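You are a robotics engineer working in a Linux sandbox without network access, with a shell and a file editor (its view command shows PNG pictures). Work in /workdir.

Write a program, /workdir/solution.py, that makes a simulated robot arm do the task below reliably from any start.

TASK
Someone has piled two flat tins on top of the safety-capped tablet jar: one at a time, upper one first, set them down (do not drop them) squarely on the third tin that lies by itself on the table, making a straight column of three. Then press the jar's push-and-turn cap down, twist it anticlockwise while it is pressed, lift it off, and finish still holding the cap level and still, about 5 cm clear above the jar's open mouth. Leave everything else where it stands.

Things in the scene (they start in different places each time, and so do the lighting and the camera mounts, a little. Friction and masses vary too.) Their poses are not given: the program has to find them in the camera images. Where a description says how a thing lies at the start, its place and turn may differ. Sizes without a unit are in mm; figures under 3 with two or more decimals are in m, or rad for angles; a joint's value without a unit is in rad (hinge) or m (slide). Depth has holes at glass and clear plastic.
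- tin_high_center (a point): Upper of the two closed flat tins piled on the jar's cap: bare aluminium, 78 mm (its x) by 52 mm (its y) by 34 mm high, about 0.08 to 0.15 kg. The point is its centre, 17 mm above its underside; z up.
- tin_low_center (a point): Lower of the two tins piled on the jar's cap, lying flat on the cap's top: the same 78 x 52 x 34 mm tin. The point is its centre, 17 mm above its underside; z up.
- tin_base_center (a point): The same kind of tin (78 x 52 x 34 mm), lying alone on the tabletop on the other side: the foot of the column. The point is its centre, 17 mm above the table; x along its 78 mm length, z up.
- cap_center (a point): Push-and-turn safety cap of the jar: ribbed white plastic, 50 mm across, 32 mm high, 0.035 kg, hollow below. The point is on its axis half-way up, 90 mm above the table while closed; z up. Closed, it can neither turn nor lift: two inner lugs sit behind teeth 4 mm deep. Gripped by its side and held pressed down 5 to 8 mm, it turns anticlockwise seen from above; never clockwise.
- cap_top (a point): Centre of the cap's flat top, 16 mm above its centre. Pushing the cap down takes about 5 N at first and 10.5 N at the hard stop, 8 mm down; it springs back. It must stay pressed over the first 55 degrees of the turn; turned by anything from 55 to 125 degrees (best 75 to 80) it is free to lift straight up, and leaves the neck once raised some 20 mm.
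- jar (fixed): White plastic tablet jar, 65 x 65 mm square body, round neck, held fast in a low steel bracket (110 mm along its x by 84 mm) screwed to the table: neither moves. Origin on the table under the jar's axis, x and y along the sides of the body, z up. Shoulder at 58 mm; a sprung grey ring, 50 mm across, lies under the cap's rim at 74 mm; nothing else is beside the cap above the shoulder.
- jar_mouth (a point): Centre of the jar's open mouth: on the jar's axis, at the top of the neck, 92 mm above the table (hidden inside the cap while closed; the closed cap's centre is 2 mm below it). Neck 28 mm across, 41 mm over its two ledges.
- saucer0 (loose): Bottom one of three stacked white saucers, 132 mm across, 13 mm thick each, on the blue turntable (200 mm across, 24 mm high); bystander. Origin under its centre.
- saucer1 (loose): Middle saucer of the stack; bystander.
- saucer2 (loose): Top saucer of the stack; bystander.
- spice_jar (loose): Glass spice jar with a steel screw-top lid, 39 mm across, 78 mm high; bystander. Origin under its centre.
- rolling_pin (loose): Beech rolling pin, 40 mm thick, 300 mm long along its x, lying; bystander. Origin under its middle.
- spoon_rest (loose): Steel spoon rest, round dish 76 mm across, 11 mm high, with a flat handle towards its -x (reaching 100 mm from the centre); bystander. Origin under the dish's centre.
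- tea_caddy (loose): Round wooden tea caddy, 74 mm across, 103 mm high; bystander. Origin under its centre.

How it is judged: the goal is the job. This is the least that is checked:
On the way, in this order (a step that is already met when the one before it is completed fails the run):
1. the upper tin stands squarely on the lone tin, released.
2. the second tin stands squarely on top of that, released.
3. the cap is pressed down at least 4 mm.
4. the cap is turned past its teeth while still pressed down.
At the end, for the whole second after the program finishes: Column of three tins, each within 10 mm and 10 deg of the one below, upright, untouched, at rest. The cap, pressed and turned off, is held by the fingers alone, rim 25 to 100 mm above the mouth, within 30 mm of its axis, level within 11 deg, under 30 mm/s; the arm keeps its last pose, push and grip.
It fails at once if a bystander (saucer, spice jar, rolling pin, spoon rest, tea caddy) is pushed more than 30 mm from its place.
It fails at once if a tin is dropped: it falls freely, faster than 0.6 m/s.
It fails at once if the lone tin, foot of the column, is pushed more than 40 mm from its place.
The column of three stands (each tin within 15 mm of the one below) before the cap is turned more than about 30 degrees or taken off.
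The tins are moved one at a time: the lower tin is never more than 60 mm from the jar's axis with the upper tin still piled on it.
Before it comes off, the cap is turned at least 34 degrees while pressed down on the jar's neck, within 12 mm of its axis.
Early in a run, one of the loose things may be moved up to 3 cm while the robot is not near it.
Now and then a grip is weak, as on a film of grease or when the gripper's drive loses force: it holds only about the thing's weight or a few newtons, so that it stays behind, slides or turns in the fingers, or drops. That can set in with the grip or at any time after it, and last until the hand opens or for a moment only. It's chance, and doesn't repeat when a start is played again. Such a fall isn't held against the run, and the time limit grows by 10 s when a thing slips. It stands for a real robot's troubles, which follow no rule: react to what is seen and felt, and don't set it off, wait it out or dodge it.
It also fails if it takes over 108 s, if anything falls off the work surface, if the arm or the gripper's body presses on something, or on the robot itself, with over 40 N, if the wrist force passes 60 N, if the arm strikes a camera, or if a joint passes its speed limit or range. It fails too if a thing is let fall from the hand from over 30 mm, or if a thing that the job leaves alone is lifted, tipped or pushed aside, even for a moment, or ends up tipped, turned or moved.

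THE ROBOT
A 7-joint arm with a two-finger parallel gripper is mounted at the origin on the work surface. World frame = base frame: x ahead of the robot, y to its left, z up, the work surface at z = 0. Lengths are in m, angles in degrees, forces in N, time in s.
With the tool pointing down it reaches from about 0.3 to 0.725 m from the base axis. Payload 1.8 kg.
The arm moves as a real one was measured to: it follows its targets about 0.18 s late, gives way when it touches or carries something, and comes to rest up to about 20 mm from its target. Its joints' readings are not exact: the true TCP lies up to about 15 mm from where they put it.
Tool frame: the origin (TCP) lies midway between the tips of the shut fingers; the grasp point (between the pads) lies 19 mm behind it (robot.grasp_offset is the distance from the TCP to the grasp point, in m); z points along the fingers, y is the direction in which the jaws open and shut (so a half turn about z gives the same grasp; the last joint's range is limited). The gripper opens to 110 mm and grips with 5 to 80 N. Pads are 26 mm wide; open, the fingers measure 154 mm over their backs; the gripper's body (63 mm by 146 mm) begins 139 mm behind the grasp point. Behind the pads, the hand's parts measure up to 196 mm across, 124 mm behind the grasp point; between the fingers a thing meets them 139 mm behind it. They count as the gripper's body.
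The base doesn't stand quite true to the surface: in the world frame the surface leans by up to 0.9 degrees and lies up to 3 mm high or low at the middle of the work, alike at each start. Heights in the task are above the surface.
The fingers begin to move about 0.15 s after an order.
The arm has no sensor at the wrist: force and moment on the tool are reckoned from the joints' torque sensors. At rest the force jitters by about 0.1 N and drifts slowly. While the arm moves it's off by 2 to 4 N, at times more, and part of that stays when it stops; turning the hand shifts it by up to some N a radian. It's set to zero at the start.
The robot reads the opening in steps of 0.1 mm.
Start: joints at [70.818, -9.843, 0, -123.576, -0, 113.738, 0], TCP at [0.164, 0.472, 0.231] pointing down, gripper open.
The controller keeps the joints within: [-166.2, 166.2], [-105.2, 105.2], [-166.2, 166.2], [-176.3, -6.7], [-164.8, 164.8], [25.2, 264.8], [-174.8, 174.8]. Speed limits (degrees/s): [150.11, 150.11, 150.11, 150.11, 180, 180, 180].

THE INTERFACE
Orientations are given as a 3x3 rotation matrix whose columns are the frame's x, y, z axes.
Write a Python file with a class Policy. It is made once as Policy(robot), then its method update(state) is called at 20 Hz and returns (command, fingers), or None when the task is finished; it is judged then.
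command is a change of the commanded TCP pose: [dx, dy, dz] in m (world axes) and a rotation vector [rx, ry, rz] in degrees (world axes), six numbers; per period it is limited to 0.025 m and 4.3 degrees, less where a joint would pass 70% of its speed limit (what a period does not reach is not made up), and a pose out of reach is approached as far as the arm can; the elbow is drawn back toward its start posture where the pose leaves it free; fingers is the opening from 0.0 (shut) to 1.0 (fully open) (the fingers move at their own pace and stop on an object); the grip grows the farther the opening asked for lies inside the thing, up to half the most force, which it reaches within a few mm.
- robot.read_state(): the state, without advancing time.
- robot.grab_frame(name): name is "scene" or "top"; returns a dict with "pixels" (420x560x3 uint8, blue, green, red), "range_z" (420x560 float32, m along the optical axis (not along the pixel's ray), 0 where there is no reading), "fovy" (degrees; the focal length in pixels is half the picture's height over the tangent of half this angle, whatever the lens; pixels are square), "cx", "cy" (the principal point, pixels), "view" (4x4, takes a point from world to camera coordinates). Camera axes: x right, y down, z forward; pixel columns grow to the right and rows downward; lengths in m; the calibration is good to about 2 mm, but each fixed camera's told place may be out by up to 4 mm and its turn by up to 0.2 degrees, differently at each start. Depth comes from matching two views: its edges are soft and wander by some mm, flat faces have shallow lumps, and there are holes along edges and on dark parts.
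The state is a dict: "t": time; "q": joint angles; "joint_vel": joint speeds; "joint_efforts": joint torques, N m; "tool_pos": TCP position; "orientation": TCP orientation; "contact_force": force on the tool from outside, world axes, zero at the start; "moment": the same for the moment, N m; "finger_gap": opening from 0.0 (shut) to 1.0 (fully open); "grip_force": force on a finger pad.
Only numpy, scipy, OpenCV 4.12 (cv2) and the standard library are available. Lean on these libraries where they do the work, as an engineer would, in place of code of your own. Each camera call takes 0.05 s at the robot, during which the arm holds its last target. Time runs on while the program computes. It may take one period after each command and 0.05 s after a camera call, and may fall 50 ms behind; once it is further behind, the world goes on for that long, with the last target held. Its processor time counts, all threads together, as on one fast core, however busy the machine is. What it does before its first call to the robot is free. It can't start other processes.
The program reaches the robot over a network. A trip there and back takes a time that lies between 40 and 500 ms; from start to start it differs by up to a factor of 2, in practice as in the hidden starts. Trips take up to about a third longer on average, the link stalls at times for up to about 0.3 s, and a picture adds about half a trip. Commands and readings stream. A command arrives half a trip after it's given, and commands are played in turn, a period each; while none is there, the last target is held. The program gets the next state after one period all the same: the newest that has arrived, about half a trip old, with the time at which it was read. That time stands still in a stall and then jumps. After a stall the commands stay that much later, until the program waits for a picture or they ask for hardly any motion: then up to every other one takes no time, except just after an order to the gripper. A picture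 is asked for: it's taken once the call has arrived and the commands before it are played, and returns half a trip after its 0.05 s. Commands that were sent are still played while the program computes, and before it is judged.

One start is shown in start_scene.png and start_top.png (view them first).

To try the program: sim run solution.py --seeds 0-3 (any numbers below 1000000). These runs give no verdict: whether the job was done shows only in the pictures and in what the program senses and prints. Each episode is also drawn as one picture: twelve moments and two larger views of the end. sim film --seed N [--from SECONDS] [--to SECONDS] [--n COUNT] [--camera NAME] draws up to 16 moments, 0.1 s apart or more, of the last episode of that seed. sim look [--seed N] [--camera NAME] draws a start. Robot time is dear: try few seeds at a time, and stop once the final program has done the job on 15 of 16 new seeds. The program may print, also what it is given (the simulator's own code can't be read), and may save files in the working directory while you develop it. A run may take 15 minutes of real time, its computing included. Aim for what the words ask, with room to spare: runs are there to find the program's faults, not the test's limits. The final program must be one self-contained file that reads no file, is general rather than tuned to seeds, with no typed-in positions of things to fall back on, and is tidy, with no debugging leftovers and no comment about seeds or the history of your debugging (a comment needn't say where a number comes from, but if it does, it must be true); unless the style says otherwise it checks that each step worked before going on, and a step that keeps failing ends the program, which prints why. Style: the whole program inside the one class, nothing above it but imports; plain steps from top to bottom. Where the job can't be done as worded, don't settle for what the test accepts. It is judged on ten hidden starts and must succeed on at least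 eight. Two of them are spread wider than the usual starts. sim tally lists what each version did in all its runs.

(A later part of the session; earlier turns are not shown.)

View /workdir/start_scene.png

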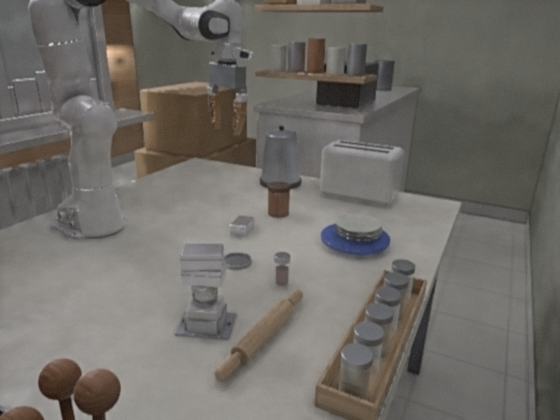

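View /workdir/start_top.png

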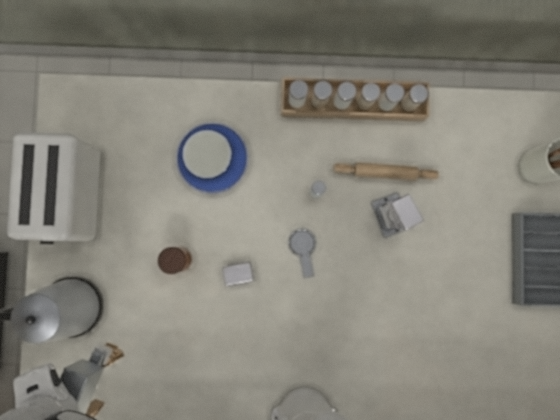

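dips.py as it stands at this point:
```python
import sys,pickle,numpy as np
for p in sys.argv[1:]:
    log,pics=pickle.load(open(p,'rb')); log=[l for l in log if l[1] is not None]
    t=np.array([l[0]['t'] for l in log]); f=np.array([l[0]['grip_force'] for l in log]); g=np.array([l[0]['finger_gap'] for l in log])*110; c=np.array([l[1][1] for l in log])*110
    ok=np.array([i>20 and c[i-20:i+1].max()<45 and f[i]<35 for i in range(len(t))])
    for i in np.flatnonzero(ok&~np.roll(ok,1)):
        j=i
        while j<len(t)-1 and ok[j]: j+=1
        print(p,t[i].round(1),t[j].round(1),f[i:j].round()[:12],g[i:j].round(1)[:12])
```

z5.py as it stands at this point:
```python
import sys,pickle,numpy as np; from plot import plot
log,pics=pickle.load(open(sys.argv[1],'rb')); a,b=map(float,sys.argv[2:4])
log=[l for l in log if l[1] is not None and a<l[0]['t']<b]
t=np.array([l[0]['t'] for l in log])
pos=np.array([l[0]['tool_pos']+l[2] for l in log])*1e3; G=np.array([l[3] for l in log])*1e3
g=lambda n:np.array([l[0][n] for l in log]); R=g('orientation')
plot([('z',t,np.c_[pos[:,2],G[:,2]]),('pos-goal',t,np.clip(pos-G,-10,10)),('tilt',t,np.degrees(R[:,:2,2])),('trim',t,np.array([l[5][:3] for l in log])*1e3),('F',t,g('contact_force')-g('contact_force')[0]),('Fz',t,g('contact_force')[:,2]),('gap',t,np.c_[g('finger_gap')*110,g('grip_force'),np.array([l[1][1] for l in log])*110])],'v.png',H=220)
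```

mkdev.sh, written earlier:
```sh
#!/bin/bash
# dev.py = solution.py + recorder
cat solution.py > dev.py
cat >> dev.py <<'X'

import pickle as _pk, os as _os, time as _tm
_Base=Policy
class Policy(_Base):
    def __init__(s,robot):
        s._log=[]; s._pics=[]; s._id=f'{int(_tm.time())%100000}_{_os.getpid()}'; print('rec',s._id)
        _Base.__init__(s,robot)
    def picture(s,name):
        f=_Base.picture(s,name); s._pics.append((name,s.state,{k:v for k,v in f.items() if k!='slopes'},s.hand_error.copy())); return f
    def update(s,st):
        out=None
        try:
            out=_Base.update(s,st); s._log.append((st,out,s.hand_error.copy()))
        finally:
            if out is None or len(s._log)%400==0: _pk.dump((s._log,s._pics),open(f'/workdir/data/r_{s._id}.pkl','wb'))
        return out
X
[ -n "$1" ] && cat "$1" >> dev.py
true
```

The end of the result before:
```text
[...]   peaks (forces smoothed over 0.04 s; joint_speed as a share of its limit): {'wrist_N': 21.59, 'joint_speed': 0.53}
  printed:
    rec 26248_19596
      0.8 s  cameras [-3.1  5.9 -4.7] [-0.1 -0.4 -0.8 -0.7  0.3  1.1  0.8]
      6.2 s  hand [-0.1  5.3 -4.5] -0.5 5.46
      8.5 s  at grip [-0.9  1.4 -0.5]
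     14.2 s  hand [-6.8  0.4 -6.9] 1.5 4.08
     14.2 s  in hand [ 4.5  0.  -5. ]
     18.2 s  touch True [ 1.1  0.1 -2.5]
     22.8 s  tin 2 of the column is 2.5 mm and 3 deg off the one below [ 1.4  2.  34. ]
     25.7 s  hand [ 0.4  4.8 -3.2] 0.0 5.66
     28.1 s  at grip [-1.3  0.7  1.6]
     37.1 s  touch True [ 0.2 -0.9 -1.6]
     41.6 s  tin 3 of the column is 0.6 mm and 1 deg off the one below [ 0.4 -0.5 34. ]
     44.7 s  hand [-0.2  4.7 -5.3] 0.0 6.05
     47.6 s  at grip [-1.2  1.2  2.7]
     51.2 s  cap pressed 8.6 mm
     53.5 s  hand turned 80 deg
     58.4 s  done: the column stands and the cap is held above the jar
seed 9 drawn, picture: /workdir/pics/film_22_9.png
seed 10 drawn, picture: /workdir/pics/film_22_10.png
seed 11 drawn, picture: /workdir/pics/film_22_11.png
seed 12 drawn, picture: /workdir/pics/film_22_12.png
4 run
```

```bash
cd /workdir; python3 dips.py data/r_26035* data/r_26248*; python3 z5.py data/r_26248_19594.pkl 44 73
```

View /workdir/v.png

View /workdir/pics/film_22_9.png

```text
data/r_26035_13706.pkl 9.2 17.0 [33. 33. 33. 33. 33. 33. 33. 33. 33. 33. 33. 33.] [49.8 49.8 49.8 49.8 49.8 49.8 49.8 49.8 49.8 49.8 49.8 49.8]
data/r_26035_13707.pkl 45.5 46.2 [26. 21. 21. 21. 21. 21. 23. 21. 21. 21. 21. 21.] [46.8 47.3 47.4 47.3 47.1 47.  47.  47.1 47.3 47.3 47.3 47.3]
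data/r_26248_19594.pkl 50.1 51.0 [8. 7. 7. 7. 7. 7. 7. 7. 7. 7. 7. 7.] [48.2 48.5 48.6 48.7 48.9 48.9 48.9 48.9 48.7 48.7 48.7 48.7]
data/r_26248_19595.pkl 9.5 13.9 [30. 12. 11. 11. 11. 11. 11. 11. 11. 11. 11. 11.] [50.  51.1 51.1 51.1 51.1 51.1 51.1 51.1 51.1 51.1 51.1 51.1]
data/r_26248_19595.pkl 23.1 30.7 [31. 31. 31. 31. 31. 31. 31. 31. 31. 31. 31. 31.] [49.8 49.8 49.8 49.8 49.8 49.8 49.8 49.8 49.8 49.8 49.8 49.8]
```

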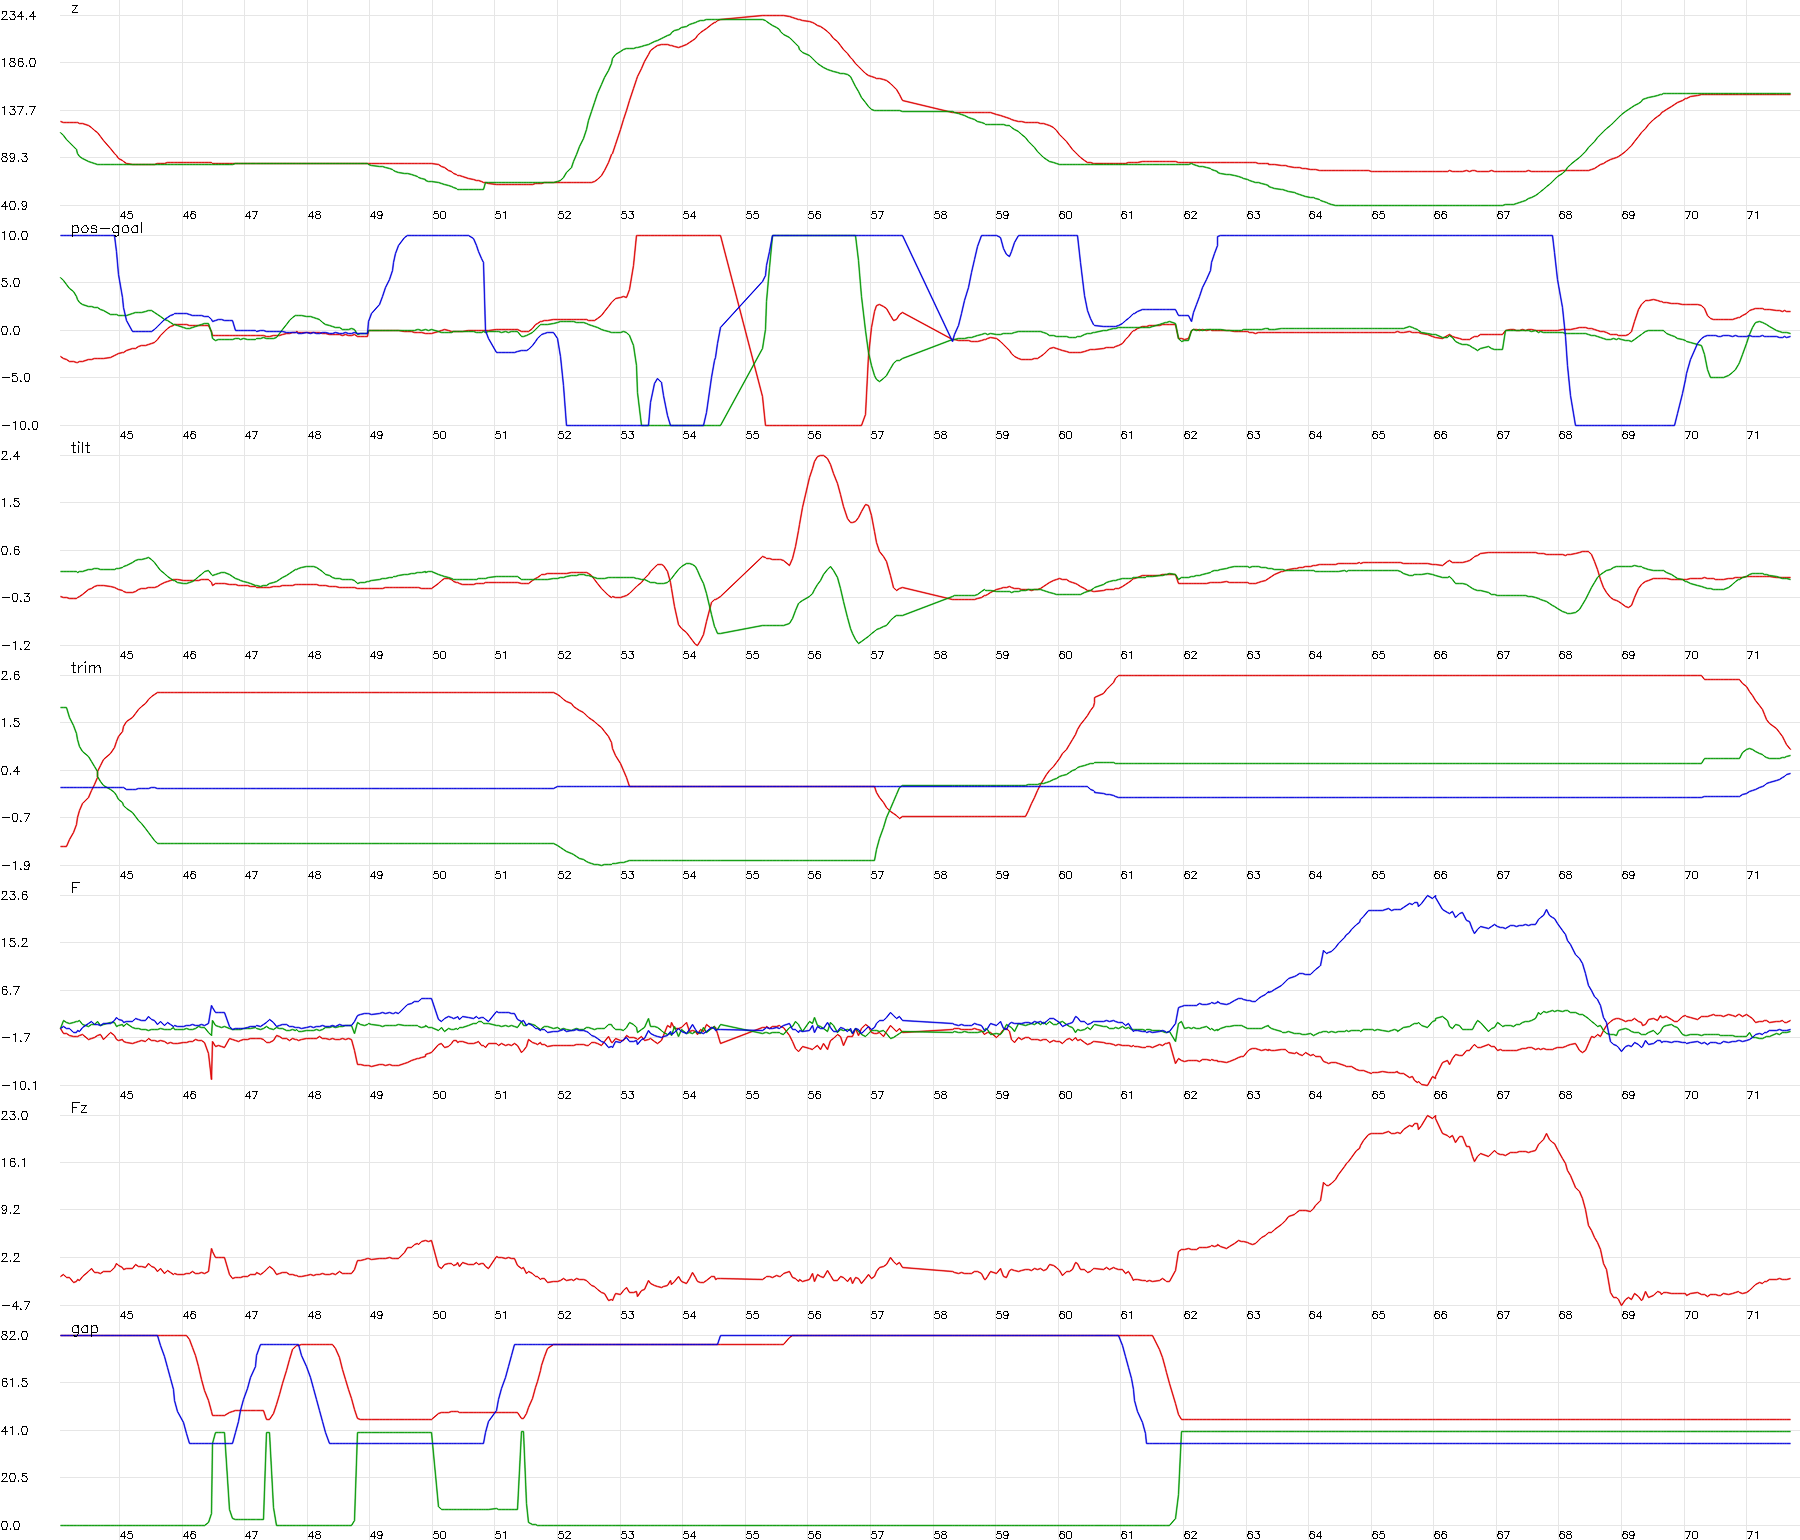

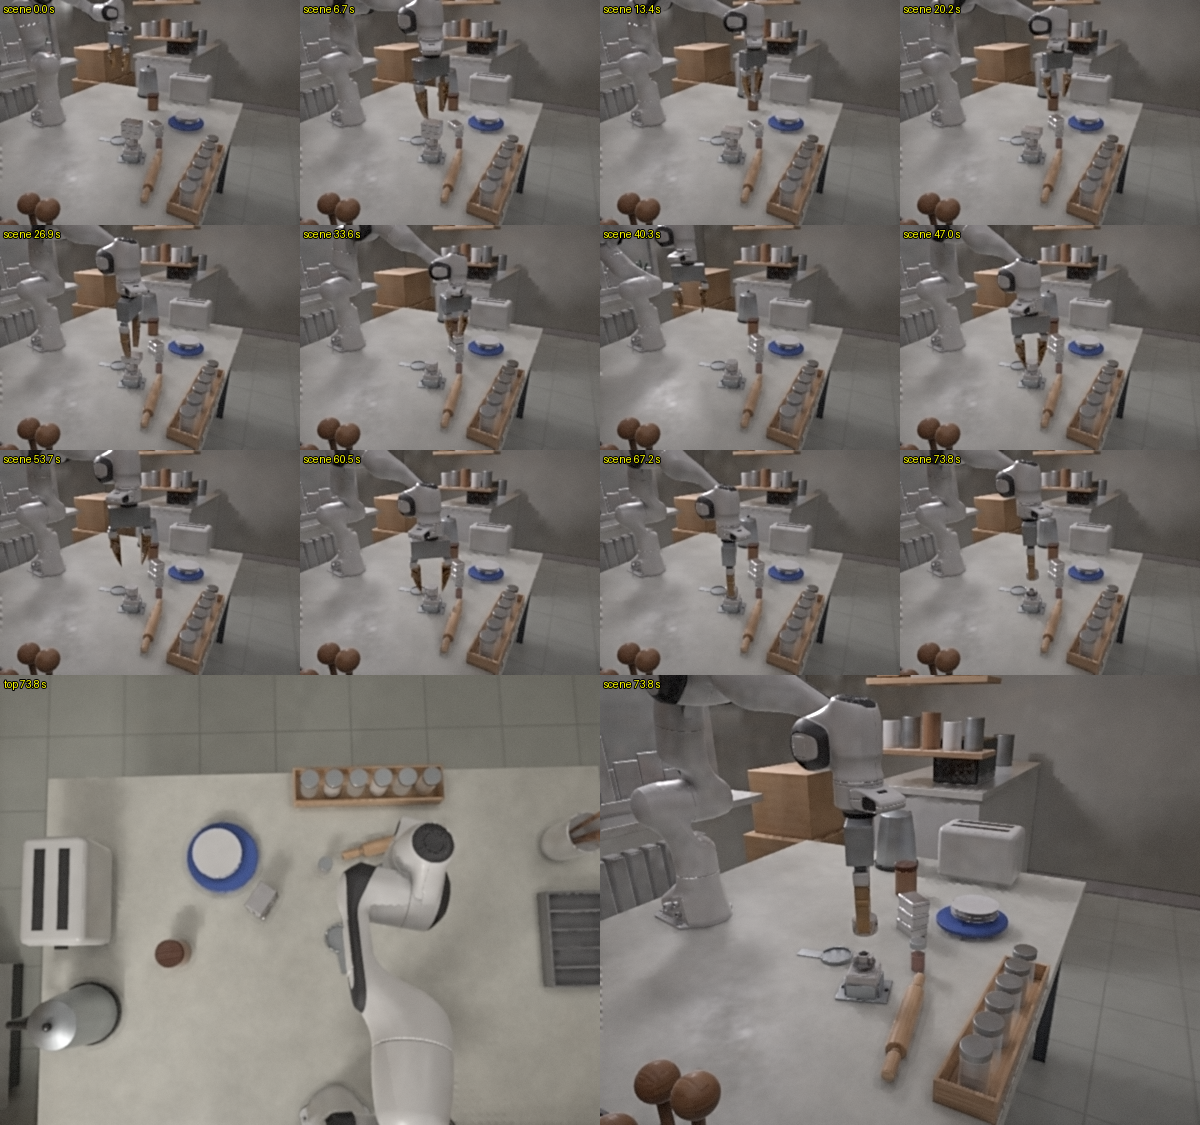

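```bash
cd /workdir; cat > inj.tpl <<'E'

_Rec=Policy
class Policy(_Rec):
    def __init__(s,r):
        s._until=-1; s._done=set(); s._phase=None; s._fake=False; _Rec.__init__(s,r)
    def _fire(s,k,d,o):
        if k not in s._done: s._done.add(k); s._until=s.state['t']+d; s._o=o; s.say('INJECT '+k)
    def present_cap(s,e):
        if CAP=='drop': s._fire('capdrop',.5,.056)
        if CAP=='weak' and 'w' not in s._done: s._done.add('w'); s._fake=True
        return (yield from _Rec.present_cap(s,e))
    def let_go(s,w):
        s._fake=False; yield from _Rec.let_go(s,w)
    def turn_cap(s,a):
        s._y0=s.goal_yaw; s._phase='turn'; yield from _Rec.turn_cap(s,a); s._phase=None
    def update(s,st):
        if s._fake: st=dict(st,grip_force=10.)
        out=_Rec.update(s,st)
        if out is None: return None
        if len(s.column)==LEVEL and s.opening<.045 and s.apart(s.goal,s.jar)>SHARE*s.apart(s.column[0].pos,s.jar): s._fire('tindrop',.5,.058)
        if CAP=='turn' and s._phase=='turn' and s.goal_yaw>s._y0+25: s._fire('turnslip',.4,.0495)
        return (out[0],s._o/.11) if st['t']<s._until else out
E
mk(){ (echo "LEVEL=$2;SHARE=$3;CAP='$4'"; cat inj.tpl) > inj.py; ./mkdev.sh inj.py; cp dev.py dev_$1.py; }
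mk a 1 0.5 drop; mk b 2 0.75 turn; mk c 1 0.25 weak
sim run dev_a.py --seeds 10; sim run dev_b.py --seeds 12;  sim run dev_c.py --seeds 3
```

```text
seed 10: ran (79.49 s, 2.82 s of it while the program computed)
  peaks (forces smoothed over 0.04 s; joint_speed as a share of its limit): {'wrist_N': 21.53, 'joint_speed': 0.44}
  printed:
    rec 26425_26204
      0.8 s  cameras [2.8 1.8 4.5] [-0.3 -0.2 -1.7 -0.4  0.3  3.  -0.5]
      6.1 s  hand [-5.2  2.3 -6.4] 0.5 3.70
      8.1 s  at grip [-1.1 -0.9  2. ]
     11.1 s  INJECT tindrop
     13.5 s  hand [-2.7  2.3 -4.7] 0.0 3.84
     13.5 s  in hand [ 8.  0. -8.]
     13.9 s  it has slipped out of the fingers
     21.2 s  hand [-3.8  6.4 -8.6] -1.0 3.59
     24.3 s  at grip [-1.4 -1.3 -0.3]
     31.8 s  touch True [0.8 0.9 5.5]
     35.8 s  tin 2 of the column is 5.9 mm and 1 deg off the one below [-1.3  5.7 34. ]
     38.3 s  hand [-6.7  3.  -4.4] 1.0 3.65
     40.7 s  at grip [-1.  -1.1  2. ]
     41.8 s  poor grip: 51 mm, 16 N
     49.2 s  touch True [0.4 0.6 4.2]
     53.0 s  tin 3 of the column is 3.4 mm and 1 deg off the one below [-3.3  0.8 34. ]
     55.7 s  hand [-8.4  1.9 -6.7] 1.5 3.73
     58.0 s  at grip [-1.5 -0.3  1.9]
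     61.8 s  cap pressed 8.6 mm
     64.0 s  hand turned 79 deg
     67.1 s  INJECT capdrop
     68.8 s  the cap is not held firmly
     72.1 s  the cap is not to be seen
     73.5 s  the cap is not to be seen
     75.2 s  the cap is not to be seen
     76.6 s  the cap is not to be seen
     77.9 s  the cap is not to be seen
     77.9 s  stopped: the cap could not be taken off and held
seed 10 drawn, picture: /workdir/pics/film_23_10.png
1 run
seed 12: stopped at 118.01 s: out of time (118.01 s, 2.62 s of it while the program computed)
  peaks (forces smoothed over 0.04 s; joint_speed as a share of its limit): {'wrist_N': 20.15, 'joint_speed': 0.53}
  printed:
    rec 26518_27851
      0.8 s  cameras [-2.8  5.3 -4.6] [ 0.1 -0.4 -1.  -0.3  0.3  0.9  0.7]
      6.2 s  hand [ 0.2  5.9 -4.1] -0.5 5.45
      8.5 s  at grip [-0.9  1.4 -0.5]
      9.6 s  poor grip: 51 mm, 13 N
     16.3 s  hand [-8.9  1.2 -4.3] 2.0 4.04
     16.3 s  in hand [ 6. -0. -3.]
     20.2 s  touch True [ 0.9  0.1 -1. ]
     24.8 s  tin 2 of the column is 3.0 mm and 4 deg off the one below [ 2.4  1.8 34. ]
     27.7 s  hand [-1.1  7.  -4. ] 0.0 5.68
     30.5 s  at grip [-1.2  1.   2.9]
     34.1 s  INJECT tindrop
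     35.2 s  it has slipped out of the fingers
     41.6 s  hand [-9.8  3.5 -7.3] 1.0 5.42
     43.9 s  at grip [-1.4 -0.7 -1.1]
     50.8 s  touch True [ 0.1 -0.9  3.8]
     55.3 s  tin 3 of the column is 5.3 mm and 3 deg off the one below [-5.2  1.3 34. ]
     58.4 s  hand [-0.2  4.6 -5.2] 0.0 6.12
     61.1 s  at grip [-1.5  1.3  0.7]
     64.5 s  cap pressed 8.6 mm
     65.1 s  INJECT turnslip
     66.8 s  hand turned 80 deg
     69.8 s  it has slipped out of the fingers
     78.1 s  hand [-0.4  4.  -5. ] 0.0 6.10
     80.5 s  at grip [-0.3  1.   2.1]
     82.4 s  the cap is still locked
     84.5 s  the press failed: the hand sank 3.5 mm
     92.2 s  hand [-0.7  5.3 -5.7] 0.0 6.09
     95.1 s  at grip [-0.2  1.4  1.3]
     97.0 s  the cap is still locked
     98.8 s  the press failed: the hand sank 2.2 mm
    105.5 s  hand [-0.5  5.1 -5.5] 0.0 6.13
    108.3 s  at grip [-1.4  0.4  0.2]
    110.2 s  the cap is still locked
    111.7 s  the press failed: the hand sank 0.3 mm
seed 12 drawn, picture: /workdir/pics/film_24_12.png
1 run
seed 3: ran (79.77 s, 2.69 s of it while the program computed)
  peaks (forces smoothed over 0.04 s; joint_speed as a share of its limit): {'wrist_N': 23.2, 'joint_speed': 0.48}
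  printed:
    rec 26695_29476
      0.8 s  cameras [-2.1  1.8 -5.7] [ 0.1 -0.1  2.  -0.5  0.2 -2.2  0.7]
      5.9 s  hand [-2.   8.6 -2.1] -0.5 3.91
      7.7 s  at grip [-0.4  0.9  1.8]
     10.7 s  INJECT tindrop
     11.9 s  it has slipped out of the fingers
     17.1 s  hand [-6.9  5.  -0.4] 0.5 4.29
     19.7 s  at grip [-1.2  0.2  0.6]
     20.8 s  poor grip: 51 mm, 6 N
     22.9 s  poor grip: 50 mm, 24 N
     29.7 s  hand [-8.9  4.6 -2. ] 0.5 4.28
     32.4 s  at grip [-0.9 -0.   1.3]
     38.3 s  hand [-9.2  1.5 -0.9] 1.5 3.73
     38.3 s  in hand [-5.5  0.   3.5]
     41.7 s  touch True [ 0.8 -0.3  4.4]
     46.1 s  tin 2 of the column is 3.1 mm and 2 deg off the one below [ 2.7 -1.6 34. ]
     49.1 s  hand [-0.7  9.5 -1.6] -1.0 3.90
     51.2 s  at grip [-1.1  1.5 -0. ]
     58.4 s  touch True [ 2.1 -1.2  3.9]
     62.7 s  tin 3 of the column is 5.8 mm and 1 deg off the one below [ 3.9 -4.3 34. ]
     65.2 s  hand [-0.6  8.   0.4] -0.5 4.06
     67.7 s  at grip [-0.4  0.5  1.8]
     71.2 s  cap pressed 8.4 mm
     73.4 s  hand turned 79 deg
     78.3 s  done: the column stands and the cap is held above the jar
seed 3 drawn, picture: /workdir/pics/film_25_3.png
1 run
```

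View /workdir/pics/film_23_10.png

```bash
cd /workdir; python3 z5.py data/r_26518_27851.pkl 60 101; sim film --seed 12 --from 64.5 --to 84 --n 16
```

View /workdir/v.png

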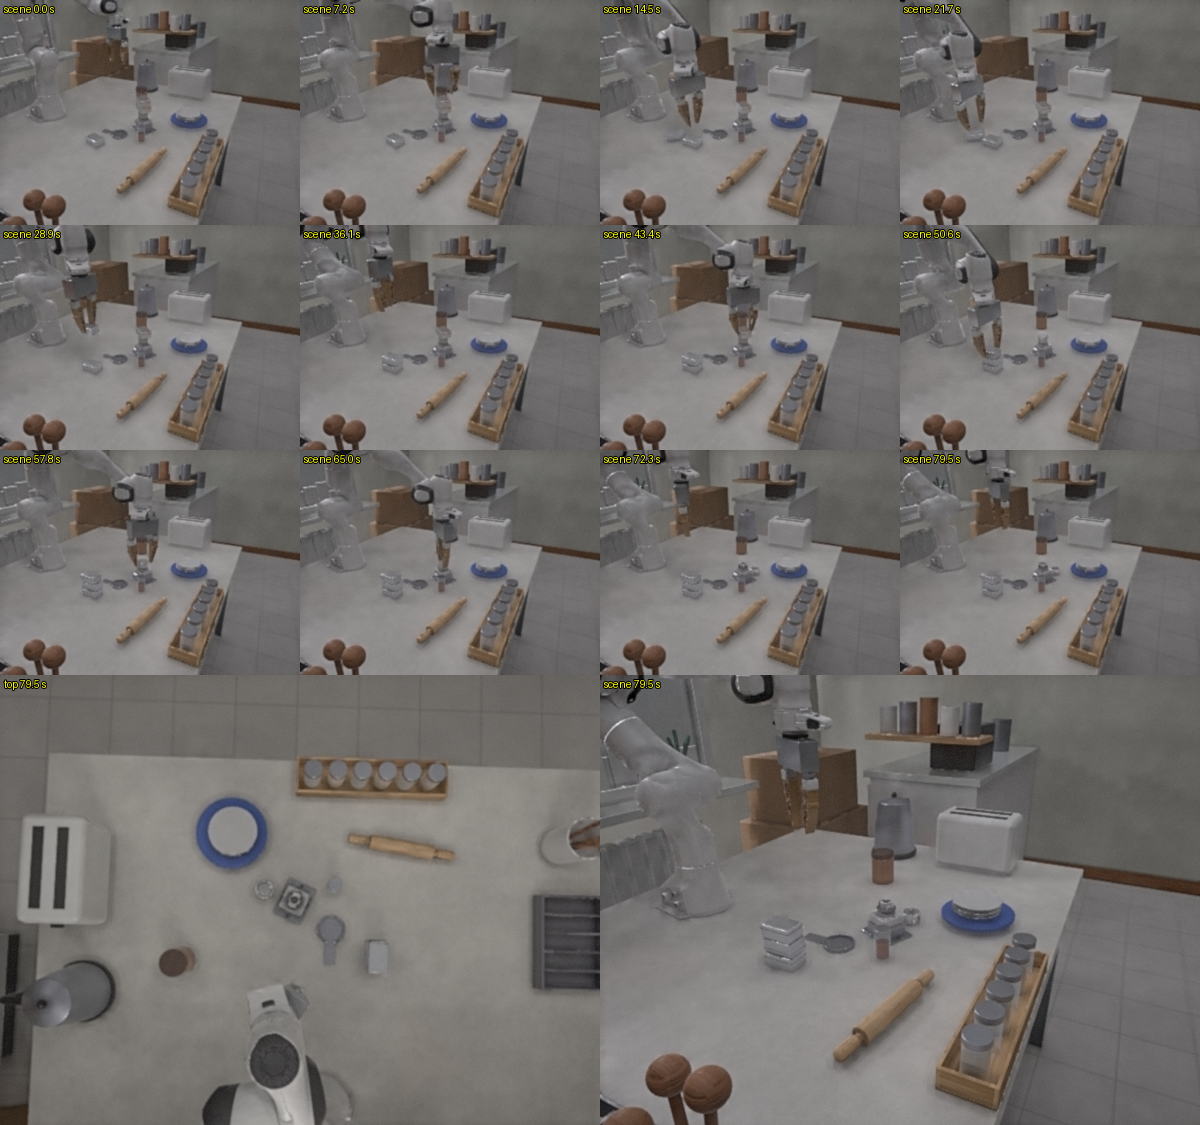

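```text
picture: /workdir/pics/part_0_12.png
```

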